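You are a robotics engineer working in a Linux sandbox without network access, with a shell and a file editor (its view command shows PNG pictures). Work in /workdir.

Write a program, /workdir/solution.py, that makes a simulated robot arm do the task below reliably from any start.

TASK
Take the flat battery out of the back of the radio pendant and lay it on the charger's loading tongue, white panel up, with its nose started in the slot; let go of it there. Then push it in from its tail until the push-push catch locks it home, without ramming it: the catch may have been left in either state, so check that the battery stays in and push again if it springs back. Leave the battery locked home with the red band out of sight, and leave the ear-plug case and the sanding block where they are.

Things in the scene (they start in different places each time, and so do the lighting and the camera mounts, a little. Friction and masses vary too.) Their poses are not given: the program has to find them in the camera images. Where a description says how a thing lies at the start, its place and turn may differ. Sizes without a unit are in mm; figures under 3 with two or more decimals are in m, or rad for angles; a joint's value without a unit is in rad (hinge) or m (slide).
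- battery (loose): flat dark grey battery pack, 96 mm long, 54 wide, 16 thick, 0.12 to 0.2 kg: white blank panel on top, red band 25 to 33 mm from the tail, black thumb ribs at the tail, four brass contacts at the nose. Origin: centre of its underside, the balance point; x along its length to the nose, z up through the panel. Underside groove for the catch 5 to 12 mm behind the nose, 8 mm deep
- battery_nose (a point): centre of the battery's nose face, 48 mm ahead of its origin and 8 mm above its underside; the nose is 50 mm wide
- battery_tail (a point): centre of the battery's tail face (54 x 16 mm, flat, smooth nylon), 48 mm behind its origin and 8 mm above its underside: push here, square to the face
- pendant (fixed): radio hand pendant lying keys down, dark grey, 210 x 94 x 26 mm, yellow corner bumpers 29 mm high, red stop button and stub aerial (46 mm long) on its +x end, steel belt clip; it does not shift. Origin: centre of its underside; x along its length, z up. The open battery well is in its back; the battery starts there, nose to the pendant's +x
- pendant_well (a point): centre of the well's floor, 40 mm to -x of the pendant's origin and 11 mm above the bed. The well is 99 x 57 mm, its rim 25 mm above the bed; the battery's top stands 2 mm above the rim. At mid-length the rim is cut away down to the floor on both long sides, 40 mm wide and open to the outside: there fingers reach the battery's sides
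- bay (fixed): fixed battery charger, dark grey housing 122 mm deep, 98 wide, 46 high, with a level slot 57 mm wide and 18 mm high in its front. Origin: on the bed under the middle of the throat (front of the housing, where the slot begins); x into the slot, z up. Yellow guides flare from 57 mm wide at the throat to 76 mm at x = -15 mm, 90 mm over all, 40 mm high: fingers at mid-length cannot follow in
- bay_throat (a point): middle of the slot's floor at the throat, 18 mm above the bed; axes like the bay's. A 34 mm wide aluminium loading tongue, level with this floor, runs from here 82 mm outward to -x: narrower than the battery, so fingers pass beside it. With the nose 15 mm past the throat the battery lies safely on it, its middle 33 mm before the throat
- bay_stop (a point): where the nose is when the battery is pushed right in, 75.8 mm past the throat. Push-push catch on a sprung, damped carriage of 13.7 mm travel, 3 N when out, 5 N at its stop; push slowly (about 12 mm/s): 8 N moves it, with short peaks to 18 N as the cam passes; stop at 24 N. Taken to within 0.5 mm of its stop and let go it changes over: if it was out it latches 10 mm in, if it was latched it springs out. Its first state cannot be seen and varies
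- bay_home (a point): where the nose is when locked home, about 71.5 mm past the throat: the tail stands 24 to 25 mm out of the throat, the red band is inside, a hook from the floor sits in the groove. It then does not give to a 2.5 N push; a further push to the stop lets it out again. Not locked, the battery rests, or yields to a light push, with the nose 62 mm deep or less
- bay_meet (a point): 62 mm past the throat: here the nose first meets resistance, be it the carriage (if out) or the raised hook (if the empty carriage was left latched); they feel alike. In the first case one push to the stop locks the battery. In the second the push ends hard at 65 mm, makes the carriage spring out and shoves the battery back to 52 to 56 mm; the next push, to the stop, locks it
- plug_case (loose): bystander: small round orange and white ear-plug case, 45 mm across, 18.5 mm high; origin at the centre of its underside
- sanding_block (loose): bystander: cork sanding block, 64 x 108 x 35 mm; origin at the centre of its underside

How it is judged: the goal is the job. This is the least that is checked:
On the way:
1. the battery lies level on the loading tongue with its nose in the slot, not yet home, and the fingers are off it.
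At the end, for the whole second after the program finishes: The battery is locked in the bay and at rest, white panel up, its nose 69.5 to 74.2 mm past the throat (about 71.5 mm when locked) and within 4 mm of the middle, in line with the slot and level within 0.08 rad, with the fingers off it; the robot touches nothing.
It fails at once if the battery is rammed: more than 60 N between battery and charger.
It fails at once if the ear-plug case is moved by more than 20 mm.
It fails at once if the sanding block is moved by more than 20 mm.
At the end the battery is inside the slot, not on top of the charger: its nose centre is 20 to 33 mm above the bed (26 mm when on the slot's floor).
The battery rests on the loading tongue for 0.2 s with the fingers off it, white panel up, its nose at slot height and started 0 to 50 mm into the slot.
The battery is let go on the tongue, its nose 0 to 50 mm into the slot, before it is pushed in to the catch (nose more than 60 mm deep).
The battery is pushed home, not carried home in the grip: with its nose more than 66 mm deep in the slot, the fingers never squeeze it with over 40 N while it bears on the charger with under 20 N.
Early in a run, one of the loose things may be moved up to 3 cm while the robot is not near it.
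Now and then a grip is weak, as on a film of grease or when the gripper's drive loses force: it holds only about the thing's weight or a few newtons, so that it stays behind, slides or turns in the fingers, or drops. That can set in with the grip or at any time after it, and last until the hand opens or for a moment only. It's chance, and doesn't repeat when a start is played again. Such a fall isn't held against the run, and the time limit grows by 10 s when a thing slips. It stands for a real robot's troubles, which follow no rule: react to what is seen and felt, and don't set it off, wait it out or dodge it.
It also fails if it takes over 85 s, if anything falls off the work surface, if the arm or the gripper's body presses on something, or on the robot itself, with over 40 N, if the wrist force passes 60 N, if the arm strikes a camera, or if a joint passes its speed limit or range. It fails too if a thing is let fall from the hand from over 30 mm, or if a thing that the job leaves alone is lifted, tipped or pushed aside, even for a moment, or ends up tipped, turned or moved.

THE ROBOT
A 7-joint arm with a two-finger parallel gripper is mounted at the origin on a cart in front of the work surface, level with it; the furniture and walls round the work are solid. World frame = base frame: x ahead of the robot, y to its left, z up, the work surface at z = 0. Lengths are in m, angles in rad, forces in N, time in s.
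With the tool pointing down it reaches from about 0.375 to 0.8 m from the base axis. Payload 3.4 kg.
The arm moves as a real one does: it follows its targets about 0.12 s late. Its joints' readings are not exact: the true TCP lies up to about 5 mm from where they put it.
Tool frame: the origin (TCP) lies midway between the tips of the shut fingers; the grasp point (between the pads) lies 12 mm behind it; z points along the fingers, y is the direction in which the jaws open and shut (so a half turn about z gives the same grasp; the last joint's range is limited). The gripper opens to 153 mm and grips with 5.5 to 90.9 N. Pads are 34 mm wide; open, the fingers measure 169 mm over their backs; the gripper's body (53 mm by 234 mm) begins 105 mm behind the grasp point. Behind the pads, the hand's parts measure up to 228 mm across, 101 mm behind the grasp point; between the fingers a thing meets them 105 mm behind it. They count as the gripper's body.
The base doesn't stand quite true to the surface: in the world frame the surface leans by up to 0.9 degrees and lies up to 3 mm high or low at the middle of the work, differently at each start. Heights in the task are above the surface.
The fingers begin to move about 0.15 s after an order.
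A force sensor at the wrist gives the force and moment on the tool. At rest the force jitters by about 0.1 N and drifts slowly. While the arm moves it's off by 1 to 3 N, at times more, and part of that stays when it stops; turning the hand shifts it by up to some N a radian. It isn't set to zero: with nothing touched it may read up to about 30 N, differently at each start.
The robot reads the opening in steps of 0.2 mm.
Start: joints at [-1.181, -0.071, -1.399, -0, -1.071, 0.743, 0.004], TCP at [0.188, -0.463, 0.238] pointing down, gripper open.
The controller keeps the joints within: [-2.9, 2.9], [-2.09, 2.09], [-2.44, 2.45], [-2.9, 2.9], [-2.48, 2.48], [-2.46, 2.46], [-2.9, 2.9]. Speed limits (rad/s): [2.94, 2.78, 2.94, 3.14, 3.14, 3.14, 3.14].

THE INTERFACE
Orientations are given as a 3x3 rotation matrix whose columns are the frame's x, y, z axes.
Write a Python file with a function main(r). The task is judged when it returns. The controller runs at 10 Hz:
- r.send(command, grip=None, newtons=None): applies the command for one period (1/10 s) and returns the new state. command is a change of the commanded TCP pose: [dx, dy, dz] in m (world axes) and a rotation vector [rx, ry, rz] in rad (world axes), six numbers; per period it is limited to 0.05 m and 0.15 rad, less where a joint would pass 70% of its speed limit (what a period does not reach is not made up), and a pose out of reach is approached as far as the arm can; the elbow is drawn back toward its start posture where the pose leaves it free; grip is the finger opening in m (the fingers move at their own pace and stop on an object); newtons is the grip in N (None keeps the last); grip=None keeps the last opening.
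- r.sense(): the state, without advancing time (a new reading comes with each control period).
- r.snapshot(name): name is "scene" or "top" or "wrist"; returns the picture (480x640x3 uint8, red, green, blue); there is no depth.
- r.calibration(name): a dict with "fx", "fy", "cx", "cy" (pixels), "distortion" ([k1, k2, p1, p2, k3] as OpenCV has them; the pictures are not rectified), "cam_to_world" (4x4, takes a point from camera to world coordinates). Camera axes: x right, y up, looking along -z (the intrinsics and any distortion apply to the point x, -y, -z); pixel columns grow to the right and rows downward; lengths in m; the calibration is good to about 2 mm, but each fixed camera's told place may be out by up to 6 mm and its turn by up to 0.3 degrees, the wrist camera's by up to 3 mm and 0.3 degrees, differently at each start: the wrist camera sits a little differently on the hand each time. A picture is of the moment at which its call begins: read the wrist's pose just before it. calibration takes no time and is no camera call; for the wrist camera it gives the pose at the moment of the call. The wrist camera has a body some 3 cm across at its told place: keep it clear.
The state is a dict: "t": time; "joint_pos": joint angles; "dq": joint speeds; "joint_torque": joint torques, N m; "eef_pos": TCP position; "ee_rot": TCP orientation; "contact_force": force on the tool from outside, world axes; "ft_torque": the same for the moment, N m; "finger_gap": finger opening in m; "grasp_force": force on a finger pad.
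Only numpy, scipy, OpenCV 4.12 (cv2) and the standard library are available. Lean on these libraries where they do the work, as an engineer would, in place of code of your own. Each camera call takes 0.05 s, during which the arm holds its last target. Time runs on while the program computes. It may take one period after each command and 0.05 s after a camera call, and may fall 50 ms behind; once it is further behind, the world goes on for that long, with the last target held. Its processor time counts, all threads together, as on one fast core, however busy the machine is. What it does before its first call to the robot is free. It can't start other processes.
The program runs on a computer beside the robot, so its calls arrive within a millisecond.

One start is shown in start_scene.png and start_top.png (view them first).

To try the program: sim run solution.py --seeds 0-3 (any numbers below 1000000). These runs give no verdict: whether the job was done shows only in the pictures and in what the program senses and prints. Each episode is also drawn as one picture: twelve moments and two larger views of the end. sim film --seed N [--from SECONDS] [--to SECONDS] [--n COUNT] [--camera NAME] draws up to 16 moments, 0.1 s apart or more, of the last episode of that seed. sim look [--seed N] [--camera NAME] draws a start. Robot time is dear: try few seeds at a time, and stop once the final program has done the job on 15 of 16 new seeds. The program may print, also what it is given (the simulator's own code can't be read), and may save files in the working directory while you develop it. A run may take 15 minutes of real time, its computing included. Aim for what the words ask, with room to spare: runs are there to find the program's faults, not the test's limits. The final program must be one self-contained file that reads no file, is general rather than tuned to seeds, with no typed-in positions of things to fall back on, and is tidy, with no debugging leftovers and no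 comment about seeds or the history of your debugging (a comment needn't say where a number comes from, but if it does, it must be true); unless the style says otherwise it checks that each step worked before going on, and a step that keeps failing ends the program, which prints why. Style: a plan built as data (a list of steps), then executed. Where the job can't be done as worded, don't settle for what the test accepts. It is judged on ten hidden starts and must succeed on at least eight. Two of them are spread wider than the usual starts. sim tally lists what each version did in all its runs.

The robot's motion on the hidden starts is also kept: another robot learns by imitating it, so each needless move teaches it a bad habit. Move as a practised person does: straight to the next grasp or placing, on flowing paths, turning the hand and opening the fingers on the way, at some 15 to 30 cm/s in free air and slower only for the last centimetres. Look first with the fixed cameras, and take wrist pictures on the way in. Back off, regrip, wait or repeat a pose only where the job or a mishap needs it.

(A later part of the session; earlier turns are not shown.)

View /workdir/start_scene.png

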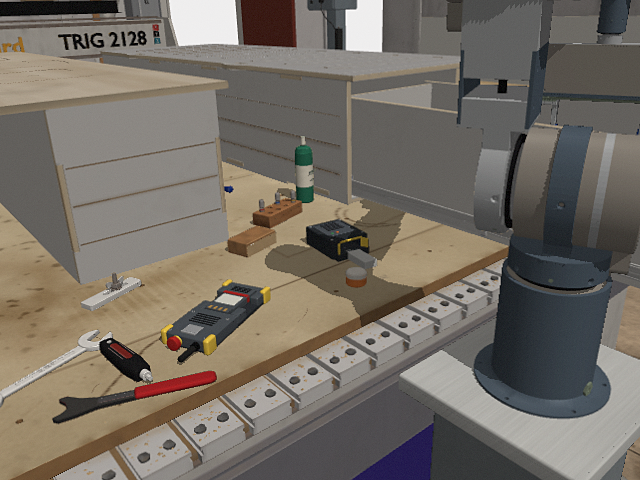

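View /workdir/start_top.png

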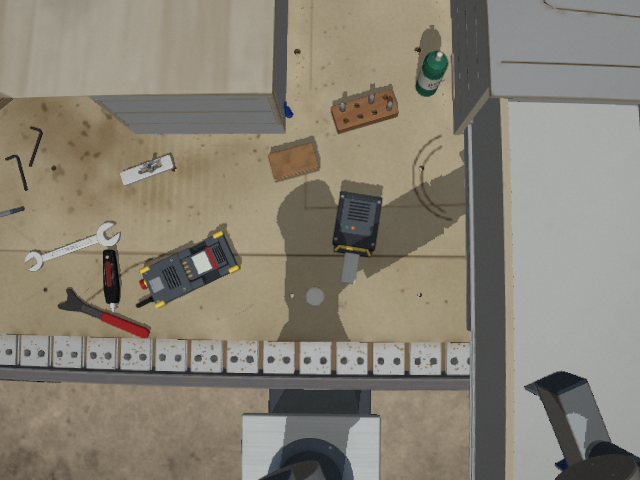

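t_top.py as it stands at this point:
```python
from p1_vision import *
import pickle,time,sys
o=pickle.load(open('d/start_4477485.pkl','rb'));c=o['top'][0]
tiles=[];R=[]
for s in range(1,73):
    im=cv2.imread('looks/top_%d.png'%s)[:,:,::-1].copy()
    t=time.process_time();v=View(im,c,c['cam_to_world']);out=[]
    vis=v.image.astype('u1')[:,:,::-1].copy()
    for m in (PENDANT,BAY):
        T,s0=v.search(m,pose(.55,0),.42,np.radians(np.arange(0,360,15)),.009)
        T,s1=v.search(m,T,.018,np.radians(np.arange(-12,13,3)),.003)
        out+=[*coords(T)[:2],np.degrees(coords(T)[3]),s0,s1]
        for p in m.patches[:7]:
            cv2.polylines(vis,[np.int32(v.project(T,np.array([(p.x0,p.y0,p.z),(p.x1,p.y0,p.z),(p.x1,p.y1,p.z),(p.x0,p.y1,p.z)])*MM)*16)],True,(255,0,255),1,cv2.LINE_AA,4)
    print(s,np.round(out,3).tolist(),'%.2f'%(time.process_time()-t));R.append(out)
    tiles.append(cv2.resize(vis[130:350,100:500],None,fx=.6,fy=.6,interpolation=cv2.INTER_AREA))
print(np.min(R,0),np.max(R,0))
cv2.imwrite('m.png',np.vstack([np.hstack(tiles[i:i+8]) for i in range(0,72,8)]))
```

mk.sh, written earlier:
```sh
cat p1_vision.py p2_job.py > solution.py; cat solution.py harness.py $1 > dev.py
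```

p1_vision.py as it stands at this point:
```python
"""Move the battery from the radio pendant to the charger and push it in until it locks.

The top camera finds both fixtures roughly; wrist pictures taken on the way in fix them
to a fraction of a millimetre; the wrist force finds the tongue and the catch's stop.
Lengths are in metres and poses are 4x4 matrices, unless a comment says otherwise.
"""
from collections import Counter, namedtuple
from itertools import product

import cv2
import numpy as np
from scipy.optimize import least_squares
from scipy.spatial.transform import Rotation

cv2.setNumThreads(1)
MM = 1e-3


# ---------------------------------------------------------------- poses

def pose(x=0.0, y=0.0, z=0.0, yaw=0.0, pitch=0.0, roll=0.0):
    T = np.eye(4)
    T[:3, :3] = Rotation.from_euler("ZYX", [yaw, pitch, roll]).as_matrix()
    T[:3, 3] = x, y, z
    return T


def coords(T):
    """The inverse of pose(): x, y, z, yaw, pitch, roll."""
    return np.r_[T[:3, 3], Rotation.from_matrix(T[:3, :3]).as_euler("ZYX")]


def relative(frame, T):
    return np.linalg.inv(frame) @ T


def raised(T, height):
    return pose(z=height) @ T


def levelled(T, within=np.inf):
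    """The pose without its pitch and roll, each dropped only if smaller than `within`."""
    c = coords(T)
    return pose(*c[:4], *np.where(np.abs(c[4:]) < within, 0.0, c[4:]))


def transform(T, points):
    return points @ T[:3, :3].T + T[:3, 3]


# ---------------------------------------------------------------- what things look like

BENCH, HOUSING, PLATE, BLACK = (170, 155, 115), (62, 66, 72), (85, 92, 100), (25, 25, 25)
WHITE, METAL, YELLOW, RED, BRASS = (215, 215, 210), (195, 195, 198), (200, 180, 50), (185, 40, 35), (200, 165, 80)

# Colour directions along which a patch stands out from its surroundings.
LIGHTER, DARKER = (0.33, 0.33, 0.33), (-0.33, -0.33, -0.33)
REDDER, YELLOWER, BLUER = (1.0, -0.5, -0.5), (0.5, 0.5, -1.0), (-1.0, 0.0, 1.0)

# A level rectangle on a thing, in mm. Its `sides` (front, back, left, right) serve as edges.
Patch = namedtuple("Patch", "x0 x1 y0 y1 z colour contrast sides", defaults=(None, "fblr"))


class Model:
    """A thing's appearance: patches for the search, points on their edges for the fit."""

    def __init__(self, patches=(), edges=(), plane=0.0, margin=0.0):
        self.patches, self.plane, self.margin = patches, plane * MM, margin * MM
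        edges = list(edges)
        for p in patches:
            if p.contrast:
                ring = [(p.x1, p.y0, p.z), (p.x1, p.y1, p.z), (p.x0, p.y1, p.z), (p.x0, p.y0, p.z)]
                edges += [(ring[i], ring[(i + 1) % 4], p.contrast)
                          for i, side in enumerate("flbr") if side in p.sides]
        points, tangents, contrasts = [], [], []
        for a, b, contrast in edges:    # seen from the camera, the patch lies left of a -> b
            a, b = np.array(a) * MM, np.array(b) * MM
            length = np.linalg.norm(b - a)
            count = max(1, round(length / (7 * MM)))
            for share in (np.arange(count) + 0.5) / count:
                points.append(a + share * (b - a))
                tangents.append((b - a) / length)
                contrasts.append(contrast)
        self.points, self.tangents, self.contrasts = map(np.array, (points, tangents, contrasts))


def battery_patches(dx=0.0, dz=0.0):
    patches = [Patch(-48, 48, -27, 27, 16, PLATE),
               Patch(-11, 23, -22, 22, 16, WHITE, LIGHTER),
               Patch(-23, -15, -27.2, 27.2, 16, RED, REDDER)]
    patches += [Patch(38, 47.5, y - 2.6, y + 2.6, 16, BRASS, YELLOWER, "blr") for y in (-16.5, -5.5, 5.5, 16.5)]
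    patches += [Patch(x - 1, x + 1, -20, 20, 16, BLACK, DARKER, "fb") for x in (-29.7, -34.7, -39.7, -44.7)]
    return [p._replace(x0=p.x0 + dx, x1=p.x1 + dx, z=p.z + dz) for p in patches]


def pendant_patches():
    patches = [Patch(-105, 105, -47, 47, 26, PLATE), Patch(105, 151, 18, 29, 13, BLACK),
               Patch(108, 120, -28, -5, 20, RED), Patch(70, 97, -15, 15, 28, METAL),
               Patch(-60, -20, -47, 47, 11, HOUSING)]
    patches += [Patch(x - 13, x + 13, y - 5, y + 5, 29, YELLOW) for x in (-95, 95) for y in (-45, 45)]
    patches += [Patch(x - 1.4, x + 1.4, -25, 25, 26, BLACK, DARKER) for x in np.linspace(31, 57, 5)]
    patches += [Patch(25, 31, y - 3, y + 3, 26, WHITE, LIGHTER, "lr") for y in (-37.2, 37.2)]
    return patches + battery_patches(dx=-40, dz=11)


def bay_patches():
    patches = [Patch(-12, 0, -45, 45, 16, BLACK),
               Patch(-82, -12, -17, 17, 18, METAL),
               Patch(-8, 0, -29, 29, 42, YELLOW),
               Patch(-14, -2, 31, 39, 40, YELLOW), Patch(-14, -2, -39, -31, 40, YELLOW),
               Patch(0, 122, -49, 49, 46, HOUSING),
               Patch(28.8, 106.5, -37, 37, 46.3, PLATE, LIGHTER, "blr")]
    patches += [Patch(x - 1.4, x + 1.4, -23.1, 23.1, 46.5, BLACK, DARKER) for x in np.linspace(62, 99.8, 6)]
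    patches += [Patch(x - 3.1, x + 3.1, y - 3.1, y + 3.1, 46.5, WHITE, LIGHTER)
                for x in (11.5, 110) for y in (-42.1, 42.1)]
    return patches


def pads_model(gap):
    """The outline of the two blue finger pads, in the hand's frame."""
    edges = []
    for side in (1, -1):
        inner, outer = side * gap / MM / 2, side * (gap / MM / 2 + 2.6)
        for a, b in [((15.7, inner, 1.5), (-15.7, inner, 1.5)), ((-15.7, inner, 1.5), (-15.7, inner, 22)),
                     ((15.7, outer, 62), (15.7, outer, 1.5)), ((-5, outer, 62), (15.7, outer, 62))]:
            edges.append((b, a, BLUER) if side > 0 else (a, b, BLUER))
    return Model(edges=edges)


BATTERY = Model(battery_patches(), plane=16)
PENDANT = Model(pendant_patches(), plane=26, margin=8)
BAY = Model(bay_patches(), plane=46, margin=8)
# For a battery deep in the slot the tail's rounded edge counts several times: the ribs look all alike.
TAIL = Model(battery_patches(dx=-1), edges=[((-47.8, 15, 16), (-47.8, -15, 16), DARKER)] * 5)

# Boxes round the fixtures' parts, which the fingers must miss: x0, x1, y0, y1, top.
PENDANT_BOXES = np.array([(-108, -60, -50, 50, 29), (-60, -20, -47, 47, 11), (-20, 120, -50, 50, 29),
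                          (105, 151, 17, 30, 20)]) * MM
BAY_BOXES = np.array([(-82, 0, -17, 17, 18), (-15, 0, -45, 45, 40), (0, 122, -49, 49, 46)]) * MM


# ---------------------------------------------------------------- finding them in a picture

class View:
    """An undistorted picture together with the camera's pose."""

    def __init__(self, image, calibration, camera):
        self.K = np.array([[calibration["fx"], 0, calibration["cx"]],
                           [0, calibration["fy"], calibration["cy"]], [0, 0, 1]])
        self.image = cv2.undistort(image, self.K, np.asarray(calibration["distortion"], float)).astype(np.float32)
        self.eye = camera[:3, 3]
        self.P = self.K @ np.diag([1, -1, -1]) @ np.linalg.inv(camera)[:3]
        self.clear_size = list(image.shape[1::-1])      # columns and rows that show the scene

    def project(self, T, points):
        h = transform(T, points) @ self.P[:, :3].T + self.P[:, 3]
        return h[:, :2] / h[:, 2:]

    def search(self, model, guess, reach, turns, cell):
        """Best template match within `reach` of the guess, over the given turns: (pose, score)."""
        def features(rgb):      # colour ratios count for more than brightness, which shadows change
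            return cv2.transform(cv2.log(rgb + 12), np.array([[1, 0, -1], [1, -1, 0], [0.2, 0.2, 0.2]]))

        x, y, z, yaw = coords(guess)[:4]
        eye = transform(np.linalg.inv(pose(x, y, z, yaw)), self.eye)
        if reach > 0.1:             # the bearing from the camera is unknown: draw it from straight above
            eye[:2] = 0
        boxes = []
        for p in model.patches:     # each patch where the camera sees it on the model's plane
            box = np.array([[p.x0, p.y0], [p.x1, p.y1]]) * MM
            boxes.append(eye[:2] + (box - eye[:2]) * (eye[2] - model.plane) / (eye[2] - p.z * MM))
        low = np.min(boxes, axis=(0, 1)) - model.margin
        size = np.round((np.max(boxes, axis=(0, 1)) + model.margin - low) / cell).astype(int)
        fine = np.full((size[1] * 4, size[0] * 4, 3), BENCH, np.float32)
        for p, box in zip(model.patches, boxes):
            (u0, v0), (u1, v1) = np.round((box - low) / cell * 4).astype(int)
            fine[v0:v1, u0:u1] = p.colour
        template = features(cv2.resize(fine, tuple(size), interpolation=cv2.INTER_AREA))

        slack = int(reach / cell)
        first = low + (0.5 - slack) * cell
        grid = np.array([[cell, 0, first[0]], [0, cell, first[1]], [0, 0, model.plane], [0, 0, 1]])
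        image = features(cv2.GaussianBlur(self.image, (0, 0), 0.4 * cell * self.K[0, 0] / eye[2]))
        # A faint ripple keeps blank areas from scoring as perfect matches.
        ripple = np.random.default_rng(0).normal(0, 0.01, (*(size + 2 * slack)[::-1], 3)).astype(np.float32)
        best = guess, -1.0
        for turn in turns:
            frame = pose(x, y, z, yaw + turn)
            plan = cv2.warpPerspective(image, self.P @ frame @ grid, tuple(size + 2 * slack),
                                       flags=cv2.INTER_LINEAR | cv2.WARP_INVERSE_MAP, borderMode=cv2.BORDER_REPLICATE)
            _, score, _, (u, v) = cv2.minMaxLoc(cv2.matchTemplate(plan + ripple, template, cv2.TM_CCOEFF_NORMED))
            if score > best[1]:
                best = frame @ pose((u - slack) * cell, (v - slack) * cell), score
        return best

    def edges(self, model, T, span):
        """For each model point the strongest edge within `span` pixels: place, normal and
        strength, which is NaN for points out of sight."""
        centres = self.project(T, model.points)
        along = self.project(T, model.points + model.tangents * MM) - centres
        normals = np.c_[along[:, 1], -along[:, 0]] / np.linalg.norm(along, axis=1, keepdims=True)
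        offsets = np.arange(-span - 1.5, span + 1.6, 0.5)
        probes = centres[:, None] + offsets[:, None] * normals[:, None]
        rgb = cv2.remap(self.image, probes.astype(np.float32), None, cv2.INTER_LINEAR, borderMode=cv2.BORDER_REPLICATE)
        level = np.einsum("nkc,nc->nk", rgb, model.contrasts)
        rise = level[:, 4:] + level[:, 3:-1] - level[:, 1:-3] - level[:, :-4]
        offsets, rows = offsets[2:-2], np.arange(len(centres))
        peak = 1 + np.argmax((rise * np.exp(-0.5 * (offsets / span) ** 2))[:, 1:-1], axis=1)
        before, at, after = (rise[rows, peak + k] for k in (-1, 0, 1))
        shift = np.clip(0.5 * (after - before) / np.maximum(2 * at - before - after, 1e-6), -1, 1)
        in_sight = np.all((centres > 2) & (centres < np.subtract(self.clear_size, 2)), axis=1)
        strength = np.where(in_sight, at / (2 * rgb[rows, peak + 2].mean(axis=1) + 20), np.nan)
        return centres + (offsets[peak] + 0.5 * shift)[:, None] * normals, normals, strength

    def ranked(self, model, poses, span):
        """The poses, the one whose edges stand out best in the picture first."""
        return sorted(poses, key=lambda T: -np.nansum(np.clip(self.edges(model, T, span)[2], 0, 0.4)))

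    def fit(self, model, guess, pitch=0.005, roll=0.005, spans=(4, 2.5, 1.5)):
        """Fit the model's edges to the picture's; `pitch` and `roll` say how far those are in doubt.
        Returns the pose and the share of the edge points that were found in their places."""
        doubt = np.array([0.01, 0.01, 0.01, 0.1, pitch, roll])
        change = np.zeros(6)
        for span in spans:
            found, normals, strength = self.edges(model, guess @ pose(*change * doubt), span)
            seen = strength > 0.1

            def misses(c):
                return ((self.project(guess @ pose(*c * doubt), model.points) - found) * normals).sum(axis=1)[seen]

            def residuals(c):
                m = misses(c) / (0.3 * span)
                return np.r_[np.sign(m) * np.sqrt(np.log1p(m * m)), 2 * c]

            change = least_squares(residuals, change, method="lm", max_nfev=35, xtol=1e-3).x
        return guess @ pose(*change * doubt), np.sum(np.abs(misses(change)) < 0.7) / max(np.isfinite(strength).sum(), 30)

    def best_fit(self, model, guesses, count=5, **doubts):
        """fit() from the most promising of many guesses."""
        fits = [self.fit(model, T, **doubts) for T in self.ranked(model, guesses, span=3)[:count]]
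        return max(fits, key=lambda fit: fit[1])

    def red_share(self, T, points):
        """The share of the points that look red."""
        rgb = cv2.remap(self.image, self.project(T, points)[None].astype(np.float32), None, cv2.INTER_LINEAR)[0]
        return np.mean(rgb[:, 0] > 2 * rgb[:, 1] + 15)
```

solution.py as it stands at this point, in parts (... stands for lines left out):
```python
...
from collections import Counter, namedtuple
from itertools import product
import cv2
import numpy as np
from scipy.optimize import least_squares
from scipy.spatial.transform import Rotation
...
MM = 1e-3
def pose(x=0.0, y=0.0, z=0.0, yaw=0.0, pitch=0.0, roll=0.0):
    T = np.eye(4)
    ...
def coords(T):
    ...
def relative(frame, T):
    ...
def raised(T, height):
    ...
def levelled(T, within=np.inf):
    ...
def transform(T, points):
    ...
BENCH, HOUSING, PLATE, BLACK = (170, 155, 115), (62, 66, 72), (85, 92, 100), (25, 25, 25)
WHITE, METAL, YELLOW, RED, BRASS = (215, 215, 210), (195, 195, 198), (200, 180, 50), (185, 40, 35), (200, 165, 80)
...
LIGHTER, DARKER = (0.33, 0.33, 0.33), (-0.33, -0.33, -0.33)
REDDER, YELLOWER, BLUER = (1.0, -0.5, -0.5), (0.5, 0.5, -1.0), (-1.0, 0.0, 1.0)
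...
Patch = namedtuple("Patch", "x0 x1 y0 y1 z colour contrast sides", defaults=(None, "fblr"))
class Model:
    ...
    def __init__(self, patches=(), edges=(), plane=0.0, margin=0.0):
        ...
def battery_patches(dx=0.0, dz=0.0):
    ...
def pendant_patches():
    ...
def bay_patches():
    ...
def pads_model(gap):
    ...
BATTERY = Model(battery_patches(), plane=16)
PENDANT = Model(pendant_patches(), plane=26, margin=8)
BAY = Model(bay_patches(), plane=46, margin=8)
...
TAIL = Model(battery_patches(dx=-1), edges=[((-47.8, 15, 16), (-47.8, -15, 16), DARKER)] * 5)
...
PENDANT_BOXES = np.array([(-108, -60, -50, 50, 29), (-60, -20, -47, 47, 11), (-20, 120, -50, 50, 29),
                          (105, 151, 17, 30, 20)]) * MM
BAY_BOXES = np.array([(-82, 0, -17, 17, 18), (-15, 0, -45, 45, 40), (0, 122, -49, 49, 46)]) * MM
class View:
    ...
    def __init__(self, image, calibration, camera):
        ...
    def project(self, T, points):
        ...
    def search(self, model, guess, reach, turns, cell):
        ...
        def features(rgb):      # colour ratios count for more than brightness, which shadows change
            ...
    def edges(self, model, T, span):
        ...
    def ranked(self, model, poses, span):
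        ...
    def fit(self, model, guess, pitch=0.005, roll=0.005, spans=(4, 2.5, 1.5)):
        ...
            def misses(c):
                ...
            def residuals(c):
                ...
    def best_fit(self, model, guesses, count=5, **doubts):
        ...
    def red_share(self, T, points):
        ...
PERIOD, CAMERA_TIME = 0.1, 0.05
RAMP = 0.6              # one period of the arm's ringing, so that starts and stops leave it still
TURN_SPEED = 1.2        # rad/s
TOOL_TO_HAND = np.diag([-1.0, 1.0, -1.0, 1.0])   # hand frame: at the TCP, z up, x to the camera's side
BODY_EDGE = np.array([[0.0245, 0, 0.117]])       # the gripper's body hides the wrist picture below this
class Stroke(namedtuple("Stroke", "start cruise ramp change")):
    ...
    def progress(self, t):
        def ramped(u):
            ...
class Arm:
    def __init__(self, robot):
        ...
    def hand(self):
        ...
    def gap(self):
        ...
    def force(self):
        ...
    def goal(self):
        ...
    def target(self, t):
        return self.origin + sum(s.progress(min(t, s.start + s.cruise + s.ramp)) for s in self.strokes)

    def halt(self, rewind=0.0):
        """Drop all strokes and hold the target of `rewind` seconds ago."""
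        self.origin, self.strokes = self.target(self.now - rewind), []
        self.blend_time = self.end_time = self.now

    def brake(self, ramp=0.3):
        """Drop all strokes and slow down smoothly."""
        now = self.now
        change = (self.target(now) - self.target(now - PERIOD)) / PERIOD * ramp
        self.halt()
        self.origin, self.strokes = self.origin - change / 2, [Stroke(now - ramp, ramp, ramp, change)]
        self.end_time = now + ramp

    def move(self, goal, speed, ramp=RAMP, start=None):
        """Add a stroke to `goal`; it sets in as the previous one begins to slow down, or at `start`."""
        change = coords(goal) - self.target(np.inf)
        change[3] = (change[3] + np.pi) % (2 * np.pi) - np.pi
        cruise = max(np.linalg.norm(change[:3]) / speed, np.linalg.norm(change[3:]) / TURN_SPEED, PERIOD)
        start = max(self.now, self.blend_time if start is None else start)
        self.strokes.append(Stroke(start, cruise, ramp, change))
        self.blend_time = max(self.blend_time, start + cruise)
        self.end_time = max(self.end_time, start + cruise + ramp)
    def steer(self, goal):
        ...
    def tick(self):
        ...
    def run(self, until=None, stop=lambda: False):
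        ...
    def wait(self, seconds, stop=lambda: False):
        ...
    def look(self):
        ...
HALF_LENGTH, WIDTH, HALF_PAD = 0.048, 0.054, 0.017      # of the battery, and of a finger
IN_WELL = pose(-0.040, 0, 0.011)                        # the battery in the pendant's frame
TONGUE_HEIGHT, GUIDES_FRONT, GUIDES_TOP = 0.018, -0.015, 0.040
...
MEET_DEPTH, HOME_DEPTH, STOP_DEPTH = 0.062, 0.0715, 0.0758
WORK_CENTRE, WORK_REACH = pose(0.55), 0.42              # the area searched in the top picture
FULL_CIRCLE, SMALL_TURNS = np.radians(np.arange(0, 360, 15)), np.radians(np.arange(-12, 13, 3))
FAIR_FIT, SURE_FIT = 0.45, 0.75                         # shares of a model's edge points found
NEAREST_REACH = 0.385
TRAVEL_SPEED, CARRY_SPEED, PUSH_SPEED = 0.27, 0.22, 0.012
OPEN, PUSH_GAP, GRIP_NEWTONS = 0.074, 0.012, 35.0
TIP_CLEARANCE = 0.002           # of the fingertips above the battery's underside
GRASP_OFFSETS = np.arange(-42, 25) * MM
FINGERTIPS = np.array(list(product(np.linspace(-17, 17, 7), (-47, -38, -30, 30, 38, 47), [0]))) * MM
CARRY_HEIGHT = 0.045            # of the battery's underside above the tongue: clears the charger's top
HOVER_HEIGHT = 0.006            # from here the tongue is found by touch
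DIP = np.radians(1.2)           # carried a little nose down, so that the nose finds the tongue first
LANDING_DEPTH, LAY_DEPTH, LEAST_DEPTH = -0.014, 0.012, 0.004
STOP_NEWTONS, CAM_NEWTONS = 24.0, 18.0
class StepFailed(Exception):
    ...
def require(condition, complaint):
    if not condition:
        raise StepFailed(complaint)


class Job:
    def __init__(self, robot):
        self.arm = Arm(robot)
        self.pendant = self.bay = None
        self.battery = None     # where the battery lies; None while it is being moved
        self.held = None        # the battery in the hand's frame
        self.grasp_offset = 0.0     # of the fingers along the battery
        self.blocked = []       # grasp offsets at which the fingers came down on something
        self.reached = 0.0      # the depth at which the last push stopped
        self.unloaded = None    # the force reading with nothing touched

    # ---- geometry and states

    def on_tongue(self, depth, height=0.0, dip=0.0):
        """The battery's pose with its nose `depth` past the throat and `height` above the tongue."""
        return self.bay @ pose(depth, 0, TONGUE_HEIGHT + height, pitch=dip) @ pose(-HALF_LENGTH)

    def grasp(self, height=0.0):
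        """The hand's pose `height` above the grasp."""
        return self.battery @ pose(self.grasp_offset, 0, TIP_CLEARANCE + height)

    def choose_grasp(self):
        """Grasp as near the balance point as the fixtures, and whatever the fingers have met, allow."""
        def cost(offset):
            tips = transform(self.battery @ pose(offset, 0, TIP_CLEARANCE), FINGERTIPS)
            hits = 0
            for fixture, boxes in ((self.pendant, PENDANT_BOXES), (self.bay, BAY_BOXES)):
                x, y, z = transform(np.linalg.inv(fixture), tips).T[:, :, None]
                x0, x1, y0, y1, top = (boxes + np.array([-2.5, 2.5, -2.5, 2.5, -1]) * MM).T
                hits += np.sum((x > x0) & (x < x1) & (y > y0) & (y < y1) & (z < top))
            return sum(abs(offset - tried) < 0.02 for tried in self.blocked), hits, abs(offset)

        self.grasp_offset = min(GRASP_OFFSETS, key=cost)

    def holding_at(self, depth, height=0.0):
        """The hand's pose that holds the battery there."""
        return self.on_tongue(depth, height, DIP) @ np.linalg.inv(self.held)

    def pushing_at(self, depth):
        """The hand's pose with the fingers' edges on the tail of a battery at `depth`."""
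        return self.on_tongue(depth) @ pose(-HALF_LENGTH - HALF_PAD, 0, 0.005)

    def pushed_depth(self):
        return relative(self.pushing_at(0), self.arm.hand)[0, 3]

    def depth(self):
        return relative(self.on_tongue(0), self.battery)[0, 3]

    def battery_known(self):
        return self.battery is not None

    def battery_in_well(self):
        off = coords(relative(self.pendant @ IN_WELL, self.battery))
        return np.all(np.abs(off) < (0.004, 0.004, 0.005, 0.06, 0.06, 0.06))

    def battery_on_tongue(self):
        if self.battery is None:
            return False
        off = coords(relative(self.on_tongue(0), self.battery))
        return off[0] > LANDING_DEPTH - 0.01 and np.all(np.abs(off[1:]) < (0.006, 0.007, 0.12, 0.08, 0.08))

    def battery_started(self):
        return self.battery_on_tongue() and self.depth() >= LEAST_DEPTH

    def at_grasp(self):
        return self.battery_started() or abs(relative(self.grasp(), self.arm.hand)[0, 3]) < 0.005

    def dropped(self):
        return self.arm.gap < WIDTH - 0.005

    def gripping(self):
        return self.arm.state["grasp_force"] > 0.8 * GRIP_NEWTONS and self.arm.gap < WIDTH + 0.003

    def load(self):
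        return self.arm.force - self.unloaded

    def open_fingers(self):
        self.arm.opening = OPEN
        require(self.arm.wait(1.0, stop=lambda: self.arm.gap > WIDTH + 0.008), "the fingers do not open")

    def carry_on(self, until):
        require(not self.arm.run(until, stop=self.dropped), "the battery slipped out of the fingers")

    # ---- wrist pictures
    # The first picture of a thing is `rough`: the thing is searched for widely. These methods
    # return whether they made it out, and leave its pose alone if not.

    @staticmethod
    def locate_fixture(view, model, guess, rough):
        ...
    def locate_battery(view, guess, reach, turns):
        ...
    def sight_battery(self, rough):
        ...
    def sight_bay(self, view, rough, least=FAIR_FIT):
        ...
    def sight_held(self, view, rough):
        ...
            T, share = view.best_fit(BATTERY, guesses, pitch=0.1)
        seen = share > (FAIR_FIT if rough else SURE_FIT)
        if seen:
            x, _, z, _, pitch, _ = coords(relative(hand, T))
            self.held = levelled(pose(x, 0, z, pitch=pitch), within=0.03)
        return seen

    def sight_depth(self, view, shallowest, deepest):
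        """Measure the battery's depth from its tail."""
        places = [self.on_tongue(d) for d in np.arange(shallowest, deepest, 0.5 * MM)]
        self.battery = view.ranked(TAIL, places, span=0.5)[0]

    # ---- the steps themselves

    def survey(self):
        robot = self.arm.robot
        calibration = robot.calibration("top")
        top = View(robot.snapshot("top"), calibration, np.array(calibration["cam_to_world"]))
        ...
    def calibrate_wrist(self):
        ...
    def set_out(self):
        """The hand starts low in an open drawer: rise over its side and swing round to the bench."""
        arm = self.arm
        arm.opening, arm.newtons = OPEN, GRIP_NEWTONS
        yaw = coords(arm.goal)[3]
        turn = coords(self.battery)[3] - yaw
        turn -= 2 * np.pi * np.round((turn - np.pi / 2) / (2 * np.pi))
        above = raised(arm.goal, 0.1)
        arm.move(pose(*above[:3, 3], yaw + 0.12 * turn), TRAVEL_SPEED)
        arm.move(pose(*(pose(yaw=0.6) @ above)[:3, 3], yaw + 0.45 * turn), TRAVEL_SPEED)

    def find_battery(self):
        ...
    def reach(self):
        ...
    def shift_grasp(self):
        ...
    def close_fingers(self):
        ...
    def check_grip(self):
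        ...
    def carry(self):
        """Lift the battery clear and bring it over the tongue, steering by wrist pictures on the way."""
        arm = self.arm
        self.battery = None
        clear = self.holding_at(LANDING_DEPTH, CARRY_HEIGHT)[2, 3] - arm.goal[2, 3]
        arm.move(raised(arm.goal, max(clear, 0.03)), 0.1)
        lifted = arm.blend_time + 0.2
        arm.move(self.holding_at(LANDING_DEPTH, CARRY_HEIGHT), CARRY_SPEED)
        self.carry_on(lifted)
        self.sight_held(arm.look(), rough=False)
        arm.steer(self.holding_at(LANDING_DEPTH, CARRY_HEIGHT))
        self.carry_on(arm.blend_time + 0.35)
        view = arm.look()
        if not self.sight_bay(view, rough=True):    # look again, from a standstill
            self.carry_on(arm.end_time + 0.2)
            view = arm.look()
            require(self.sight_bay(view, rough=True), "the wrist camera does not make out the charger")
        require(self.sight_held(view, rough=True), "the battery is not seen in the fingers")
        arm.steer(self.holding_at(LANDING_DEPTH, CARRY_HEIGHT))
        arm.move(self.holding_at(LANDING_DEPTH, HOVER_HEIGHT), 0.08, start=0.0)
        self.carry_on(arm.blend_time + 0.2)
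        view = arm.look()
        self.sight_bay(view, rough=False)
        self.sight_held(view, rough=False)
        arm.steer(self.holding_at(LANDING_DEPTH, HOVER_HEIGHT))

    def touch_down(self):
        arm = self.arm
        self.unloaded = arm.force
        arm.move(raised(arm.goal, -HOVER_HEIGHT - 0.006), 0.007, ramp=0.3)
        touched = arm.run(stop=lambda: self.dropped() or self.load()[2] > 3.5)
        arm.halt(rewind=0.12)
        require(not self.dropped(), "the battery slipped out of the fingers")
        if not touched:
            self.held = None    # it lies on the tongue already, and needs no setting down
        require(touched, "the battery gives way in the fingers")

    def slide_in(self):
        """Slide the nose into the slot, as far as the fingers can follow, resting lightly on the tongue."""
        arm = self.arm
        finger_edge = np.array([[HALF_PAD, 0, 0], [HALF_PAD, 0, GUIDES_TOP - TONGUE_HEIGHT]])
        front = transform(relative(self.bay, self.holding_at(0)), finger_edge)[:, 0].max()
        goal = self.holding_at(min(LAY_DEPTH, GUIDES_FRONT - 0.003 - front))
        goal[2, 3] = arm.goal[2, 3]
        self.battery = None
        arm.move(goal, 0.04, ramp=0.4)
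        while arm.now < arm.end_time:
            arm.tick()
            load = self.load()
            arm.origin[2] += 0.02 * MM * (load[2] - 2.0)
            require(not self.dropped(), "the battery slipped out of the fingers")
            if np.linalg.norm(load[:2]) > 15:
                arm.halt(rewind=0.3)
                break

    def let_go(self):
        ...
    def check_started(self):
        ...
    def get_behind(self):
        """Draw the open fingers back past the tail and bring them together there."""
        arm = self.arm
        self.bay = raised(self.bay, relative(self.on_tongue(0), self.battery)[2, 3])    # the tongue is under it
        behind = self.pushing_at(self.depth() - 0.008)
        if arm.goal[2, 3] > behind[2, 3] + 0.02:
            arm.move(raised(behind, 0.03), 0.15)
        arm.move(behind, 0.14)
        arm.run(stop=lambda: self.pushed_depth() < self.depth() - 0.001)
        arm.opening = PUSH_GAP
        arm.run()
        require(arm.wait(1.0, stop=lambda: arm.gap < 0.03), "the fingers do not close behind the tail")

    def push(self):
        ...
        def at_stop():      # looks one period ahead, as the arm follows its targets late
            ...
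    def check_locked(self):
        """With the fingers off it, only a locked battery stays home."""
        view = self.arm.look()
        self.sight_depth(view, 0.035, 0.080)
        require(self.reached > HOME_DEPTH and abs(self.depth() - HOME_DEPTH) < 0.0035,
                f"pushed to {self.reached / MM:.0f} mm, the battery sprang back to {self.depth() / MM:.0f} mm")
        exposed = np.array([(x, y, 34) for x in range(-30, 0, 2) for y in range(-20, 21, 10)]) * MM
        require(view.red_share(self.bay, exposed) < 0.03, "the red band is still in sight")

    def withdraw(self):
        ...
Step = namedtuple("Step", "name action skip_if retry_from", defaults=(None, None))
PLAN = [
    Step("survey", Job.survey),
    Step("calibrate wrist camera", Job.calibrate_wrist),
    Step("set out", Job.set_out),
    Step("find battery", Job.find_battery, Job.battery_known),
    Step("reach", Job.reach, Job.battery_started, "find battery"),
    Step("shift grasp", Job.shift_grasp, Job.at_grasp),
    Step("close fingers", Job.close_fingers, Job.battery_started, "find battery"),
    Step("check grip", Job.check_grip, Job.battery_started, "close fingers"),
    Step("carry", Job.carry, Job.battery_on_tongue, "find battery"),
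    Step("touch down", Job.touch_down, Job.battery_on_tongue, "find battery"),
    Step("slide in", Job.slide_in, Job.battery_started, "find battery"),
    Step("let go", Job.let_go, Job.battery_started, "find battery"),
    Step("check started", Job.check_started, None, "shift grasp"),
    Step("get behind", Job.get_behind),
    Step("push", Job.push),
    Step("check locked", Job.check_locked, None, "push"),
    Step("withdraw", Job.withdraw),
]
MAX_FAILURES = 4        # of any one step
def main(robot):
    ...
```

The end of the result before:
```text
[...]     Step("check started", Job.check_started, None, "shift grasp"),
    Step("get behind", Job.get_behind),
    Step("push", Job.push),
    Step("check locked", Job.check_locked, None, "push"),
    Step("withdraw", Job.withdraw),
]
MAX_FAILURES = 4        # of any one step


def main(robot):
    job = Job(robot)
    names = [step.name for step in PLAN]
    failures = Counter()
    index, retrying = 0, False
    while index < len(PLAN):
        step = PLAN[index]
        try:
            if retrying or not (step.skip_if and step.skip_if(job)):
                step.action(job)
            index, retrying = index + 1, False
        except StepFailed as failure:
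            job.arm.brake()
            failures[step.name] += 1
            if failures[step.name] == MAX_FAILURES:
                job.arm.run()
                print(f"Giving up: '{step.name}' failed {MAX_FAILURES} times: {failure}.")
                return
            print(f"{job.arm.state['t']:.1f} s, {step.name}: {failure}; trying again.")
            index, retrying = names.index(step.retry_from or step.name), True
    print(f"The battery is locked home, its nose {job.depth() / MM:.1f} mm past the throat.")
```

```bash
cd /workdir; python3 - <<'E'
def rep(s,a,b):
    assert s.count(a)==1,a
    return s.replace(a,b)
s=open('p2_job.py').read()
a=s.index("    def brake(");b=s.index("    def move(")
s=s[:a]+'''    def brake(self, ramp=0.3):
        """Drop all strokes and slow down smoothly, but stop sinking at once."""
        change = (self.target(self.now) - self.target(self.now - PERIOD)) / PERIOD * ramp
        height = max(self.target(self.now)[2], self.target(self.now - 0.2)[2])
        change[2] = max(change[2], 0.0)
        self.halt()
        self.origin[2] = height
        self.origin -= change / 2
        self.strokes = [Stroke(self.now - ramp, ramp, ramp, change)]
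        self.end_time = self.now + ramp

'''+s[b:]
s=rep(s,'''    def carry_on(self, until):
        require(not self.arm.run(until, stop=self.dropped), "the battery slipped out of the fingers")
''','''    def check_held(self):
        if self.dropped():
            self.held, self.arm.opening = None, OPEN
            raise StepFailed("the battery slipped out of the fingers")

    def carry_on(self, until):
        self.arm.run(until, stop=self.dropped)
        self.check_held()
''')
s=s.replace('''require(not self.dropped(), "the battery slipped out of the fingers")''','self.check_held()')
s=rep(s,'''    def sight_depth(self, view, shallowest, deepest):
        """Measure the battery's depth from its tail."""
        places = [self.on_tongue(d) for d in np.arange(shallowest, deepest, 0.5 * MM)]
        self.battery = view.ranked(TAIL, places, span=0.5)[0]

''','')
s=rep(s,"        self.sight_depth(view, 0.035, 0.080)\n","        places = [self.on_tongue(depth) for depth in np.arange(35, 80, 0.5) * MM]\n        self.battery = view.ranked(TAIL, places, span=0.5)[0]\n")
s=rep(s,'''    # The first picture of a thing is `rough`: the thing is searched for widely. These methods
    # return whether they made it out, and leave its pose alone if not.''','''    # The first picture of a thing is `rough`: the thing is searched for widely. The sight_ methods
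    # update its pose and return True if they make it out.''')
s=rep(s,'''        self.battery = None     # where the battery lies; None while it is being moved
        self.held = None        # the battery in the hand's frame
        self.grasp_offset = 0.0     # of the fingers along the battery
        self.blocked = []       # grasp offsets at which the fingers came down on something
        self.reached = 0.0      # the depth at which the last push stopped
        self.unloaded = None    # the''','''        self.battery = None         # where the battery lies; None while it is being moved
        self.held = None            # the battery in the hand's frame
        self.grasp_offset = 0.0     # of the fingers along the battery
        self.blocked = []           # grasp offsets at which the fingers came down on something
        self.reached = 0.0          # the depth at which the last push stopped
        self.unloaded = None        # the''')
s=rep(s,"        turn -= 2 * np.pi * np.round((turn - np.pi / 2) / (2 * np.pi))\n","        turn = (turn + np.pi / 2) % (2 * np.pi) - np.pi / 2     # the way round that the last joint allows\n")
s=rep(s,"        arm.move(raised(behind, 0.03), 0.15)","        arm.move(raised(behind, 0.03), 0.15)") if False else s
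s=rep(s,"    def touch_down(self):\n","    def touch_down(self):\n        \"\"\"Lower the battery until the wrist feels the tongue.\"\"\"\n")
open('p2_job.py','w').write(s)
s=open('p1_vision.py').read()
s=rep(s,"to a fraction of a millimetre;","to about a millimetre;")
open('p1_vision.py','w').write(s)
E
cat > x_trk.py <<'E'
_w0=PLAN[-4].action
def _gb(j):
    _w0(j); print('TRACK',_fm(relative(j.arm.goal,j.arm.hand)),'r %.3f'%np.linalg.norm(j.arm.hand[:2,3]),np.round(j.arm.state['joint_pos'],2))
PLAN[-4]=PLAN[-4]._replace(action=_gb)
E
sh mk.sh x_trk.py; for s in 54 42 53; do sim run dev.py --seeds $s-$s | grep -v -e drawn -e calibrate -e printed; done
```

```text
seed 54: ran (20.51 s, 0.41 s of it while the program computed)
  peaks (forces smoothed over 0.04 s; joint_speed as a share of its limit): {'wrist_N': 23.94, 'joint_speed': 0.28}
      0.0 survey ([601.7, -259.6, 0.0, 42.0], [446.8, 72.8, 0.0, 3.0]) F0 
      5.2 reach [567.2, -280.6, 9.6, 42.9, 0.0, 0.0] F4 pen0.99 pen0.99
      9.0 carry ([-0.2, 0.0, -2.2, 0.0, 0.0, 0.0], [439.2, 80.2, 0.3, 2.1]) F4 bat1.00/-0.2 bay0.89 bat1.00/1.3 bay0.87 bat1.00/1.4
      10.3 touch down [0.6, -0.3, 0.8] F8 
      11.4 slide in  F8 
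      11.7 let go [12.1, -0.2, 1.8, -0.3, 0.0, 0.0] F1 bat0.79/0.7 bat0.79/0.7 bat0.79/0.7 bat0.79/0.7 bat0.79/0.7
    TRACK [0.3, -0.4, 0.7, -0.0, -0.1, -0.0] r 0.339 [ 0.23 -0.49 -2.15 -0.   -1.18  0.3   0.19]
      18.1 push reached 76.7 F24 
    The battery is locked home, its nose 71.5 mm past the throat.
    KEY 20871 T 19.2
1 run
seed 42: ran (20.3 s, 0.2 s of it while the program computed)
  peaks (forces smoothed over 0.04 s; joint_speed as a share of its limit): {'wrist_N': 23.6, 'joint_speed': 0.52}
      0.0 survey ([470.7, -194.3, 0.0, 102.0], [466.0, 50.3, 0.0, 3.0]) F0 
      5.3 reach [479.4, -227.3, 12.8, 100.7, 0.0, 0.0] F3 pen0.96 pen0.96
      8.7 carry ([0.2, 0.0, -2.6, 0.0, 0.0, 0.0], [462.2, 54.1, 3.1, 4.0]) F4 bat1.00/0.2 bay1.00 bat0.98/1.2 bay1.00 bat0.98/1.3
      10.1 touch down [0.7, -0.3, 0.2] F8 
      11.2 slide in  F11 
      11.4 let go [12.1, -0.2, 1.2, 0.4, 0.0, 0.0] F2 bat0.81/0.8 bat0.81/0.9 bat0.81/0.9 bat0.81/0.8 bat0.81/0.9
    TRACK [0.4, -0.5, 0.8, -0.0, -0.1, -0.0] r 0.357 [ 0.13 -0.43 -2.11 -0.   -1.14  0.32  0.07]
      17.9 push reached 76.7 F24 
    The battery is locked home, its nose 71.5 mm past the throat.
    KEY 7308 T 18.9
1 run
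seed 53: ran (20.97 s, 0.57 s of it while the program computed)
  peaks (forces smoothed over 0.04 s; joint_speed as a share of its limit): {'wrist_N': 24.49, 'joint_speed': 0.29}
      0.0 survey ([685.3, -202.2, 0.0, 69.0], [501.9, 152.4, 0.0, 9.0]) F0 
      5.6 reach [674.3, -233.7, 14.3, 69.1, 0.0, 0.0] F3 pen0.98 pen1.00
      9.6 carry ([-0.1, 0.0, -3.0, 0.0, 0.0, 0.0], [501.2, 161.1, 1.0, 7.7]) F4 bat1.00/0.7 bay0.98 bat0.93/2.4 bay0.99 bat0.93/2.6
      10.7 touch down [0.2, -0.4, 1.3] F4 
      11.8 slide in  F4 
      12.1 let go [12.0, -0.2, 2.5, -0.0, 0.0, 0.0] F1 bat0.79/1.5 bat0.79/1.5 bat0.79/1.5 bat0.79/1.5 bat0.79/1.5
    TRACK [0.5, -0.4, 0.8, -0.0, -0.1, -0.0] r 0.420 [ 0.36 -0.22 -1.95 -0.   -1.04  0.36  0.23]
      18.6 push reached 76.7 F25 
    The battery is locked home, its nose 71.5 mm past the throat.
    KEY 7406 T 19.6
1 run
```

```bash
cd /workdir; python3 t_top.py > o_old.txt; sed 's/,\.009)/,.01)/' t_top.py > t_top2.py; python3 t_top2.py > o_new.txt; python3 - <<'E'
import numpy as np,re
f=lambda n:np.array([eval(re.search(r'\[.*\]',l).group()) for l in open(n) if re.match(r'\d+ \[',l)])
a,b=f('o_old.txt'),f('o_new.txt');print(len(b),np.abs(a-b).max(0).round(3),b.min(0))
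E
sed -i 's/^DELAYS=.*/DELAYS=[3.0]/' x_drop.py;  sh mk.sh x_drop.py; sim run dev.py --seeds 34-35 | grep -v -e drawn -e calibrate -e printed -e survey
```

```text
72 [2.0e-03 3.0e-03 3.0e+00 1.2e-01 2.8e-02 3.0e-03 4.0e-03 3.0e+00 7.3e-02
 2.2e-02] [  0.443  -0.3    42.      0.568   0.611   0.429  -0.277 -18.      0.729
   0.69 ]
seed 34: ran (23.29 s, 0.44 s of it while the program computed)
  peaks (forces smoothed over 0.04 s; joint_speed as a share of its limit): {'wrist_N': 24.35, 'joint_speed': 0.23}
      6.0 reach [580.2, 160.1, 9.8, 98.1, 0.0, 0.0] F4 pen0.99 pen0.98
    DROP after 3.0
      9.5 carry ([0.3, 0.0, -2.3, 0.0, 0.0, 0.0], [534.9, -138.6, -2.9, 4.8]) F4 bat1.00/0.6 bay1.00 bat0.99/1.8 bay1.00 bat0.49/9.2
      9.9 touch down [-0.0, -0.2, 7.1] F33 
      11.0 slide in  F6 
      11.3 let go [7.1, -0.3, 1.6, 0.6, 0.0, 0.0] F2 bat0.81/0.8 bat0.81/0.8 bat0.81/0.8 bat0.81/0.8 bat0.81/0.8
      17.0 push reached 67.0 F25 
    17.0 s, check locked: pushed to 66 mm, the battery sprang back to 54 mm; trying again.
      20.9 push reached 76.5 F25 
    The battery is locked home, its nose 71.5 mm past the throat.
    KEY 25194 T 21.9
seed 35: ran (10.53 s, 0.18 s of it while the program computed)
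  peaks (forces smoothed over 0.04 s; joint_speed as a share of its limit): {'wrist_N': 2.29, 'joint_speed': 0.34}
      5.2 reach [635.8, -256.2, 11.3, 90.2, 0.0, 0.0] F3 pen0.98 pen0.98
    DROP after 3.0
    Traceback (most recent call last):
      File "/workdir/dev.py", line 847, in act
        try: st.action(j)
             ~~~~~~~~~^^^
      File "/workdir/dev.py", line 675, in carry
        self.carry_on(arm.blend_time + 0.2)
        ~~~~~~~~~~~~~^^^^^^^^^^^^^^^^^^^^^^
      File "/workdir/dev.py", line 484, in carry_on
        self.check_held()
        ~~~~~~~~~~~~~~~^^
      File "/workdir/dev.py", line 480, in check_held
        raise StepFailed("the battery slipped out of the fingers")
    program.StepFailed: the battery slipped out of the fingers
    
    During handling of the above exception, another exception occurred:
    
    Traceback (most recent call last):
      File "/workdir/dev.py", line 837, in main
        try: _main(rec)
             ~~~~~^^^^^
      File "/workdir/dev.py", line 809, in main
        step.action(job)
        ~~~~~~~~~~~^^^^^
      File "/workdir/dev.py", line 853, in act
        if n=='carry': x=_fm(j.held),_fm(j.bay)[:4]
                         ~~~^^^^^^^^
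      File "/workdir/dev.py", line 843, in <lambda>
        _fm=lambda T:np.round(coords(T)*[1e3,1e3,1e3,57.3,57.3,57.3],1).tolist()
                              ~~~~~~^^^
      File "/workdir/dev.py", line 30, in coords
        return np.r_[T[:3, 3], Rotation.from_matrix(T[:3, :3]).as_euler("ZYX")]
                     ~^^^^^^^
    TypeError: 'NoneType' object is not subscriptable
    
    KEY 52891 T 9.2
2 run
```

```bash
cd /workdir; python3 - <<'E'
s=open('p2_job.py').read()
a="""        self.sight_bay(view, rough=False)
        self.sight_held(view, rough=False)
"""
assert a in s
s=s.replace(a,a.replace("held(view, rough=False)","held(view, rough=True)"))
s=s.replace("""    # The first picture of a thing is `rough`: the thing is searched for widely. The sight_ methods
    # update its pose and return True if they make it out.""","""    # When `rough`, a thing is searched for widely. The sight_ methods update its pose and
    # return True if they make it out.""")
open('p2_job.py','w').write(s)
E
sed -i "s/if n=='carry': x=/if n=='carry' and j.held is not None: x=/" harness.py; sh mk.sh x_drop.py; sim run dev.py --seeds 34-35 | grep -v -e drawn -e calibrate -e printed -e survey
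```

```text
seed 34: ran (24.2 s, 0.65 s of it while the program computed)
  peaks (forces smoothed over 0.04 s; joint_speed as a share of its limit): {'wrist_N': 24.51, 'joint_speed': 0.23}
      6.0 reach [580.2, 160.1, 9.8, 98.1, 0.0, 0.0] F3 pen0.99 pen0.98
    DROP after 3.0
      9.6 carry ([0.5, 0.0, -11.0, 0.0, 0.0, 0.0], [534.9, -138.6, -2.9, 4.8]) F4 bat1.00/0.6 bay1.00 bat0.99/1.7 bay1.00 bat0.49/9.2 bat0.43/-11.2 bat0.43/-10.9 bat1.00/1.7 bat1.00/1.9 bat1.00/1.6
      10.8 touch down [0.0, -0.4, 2.7] F19 
      11.9 slide in  F11 
      12.2 let go [6.8, -0.6, 1.5, 1.1, 0.0, 0.0] F4 bat0.83/1.1 bat0.83/1.0 bat0.83/1.0 bat0.83/1.1 bat0.83/1.0
      17.9 push reached 67.0 F25 
    17.9 s, check locked: pushed to 66 mm, the battery sprang back to 54 mm; trying again.
      21.8 push reached 76.5 F25 
    The battery is locked home, its nose 71.5 mm past the throat.
    KEY 25194 T 22.9
seed 35: ran (29.27 s, 0.72 s of it while the program computed)
  peaks (forces smoothed over 0.04 s; joint_speed as a share of its limit): {'wrist_N': 25.22, 'joint_speed': 0.34}
      5.4 reach [635.8, -256.3, 11.3, 90.2, 0.0, 0.0] F3 pen0.98 pen0.98
    DROP after 3.0
      9.4 carry  F4 bat1.00/0.5 bay0.99 bat0.98/1.7
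    9.4 s, carry: the battery slipped out of the fingers; trying again.
      10.7 find battery [505.1, 140.7, 4.5, 6.6, 0.0, 0.0] F3 bat0.87/1.4 bat0.97/0.8 bat0.97/2.3 bat0.96/1.0 bat0.97/1.2 bay1.00
      15.6 reach [505.9, 140.0, 2.6, 6.8, 0.0, 0.0] F2 bat0.99/2.0 bat1.00/1.6
      18.0 carry ([20.2, 0.0, -2.6, 0.0, 0.0, 0.0], [576.0, 221.9, 2.2, 14.7]) F3 bat0.98/1.3 bay1.00 bat0.97/2.1 bay0.98 bat0.97/2.5
      19.2 touch down [0.4, -0.2, 0.8] F7 
      20.3 slide in  F5 
      20.6 let go [12.1, -0.2, 1.7, -0.1, 0.0, 0.0] F2 bat0.88/1.2 bat0.88/1.2 bat0.88/1.1 bat0.88/1.2 bat0.88/1.2
      26.9 push reached 76.4 F26 
    The battery is locked home, its nose 71.5 mm past the throat.
    KEY 52891 T 27.9
2 run
```

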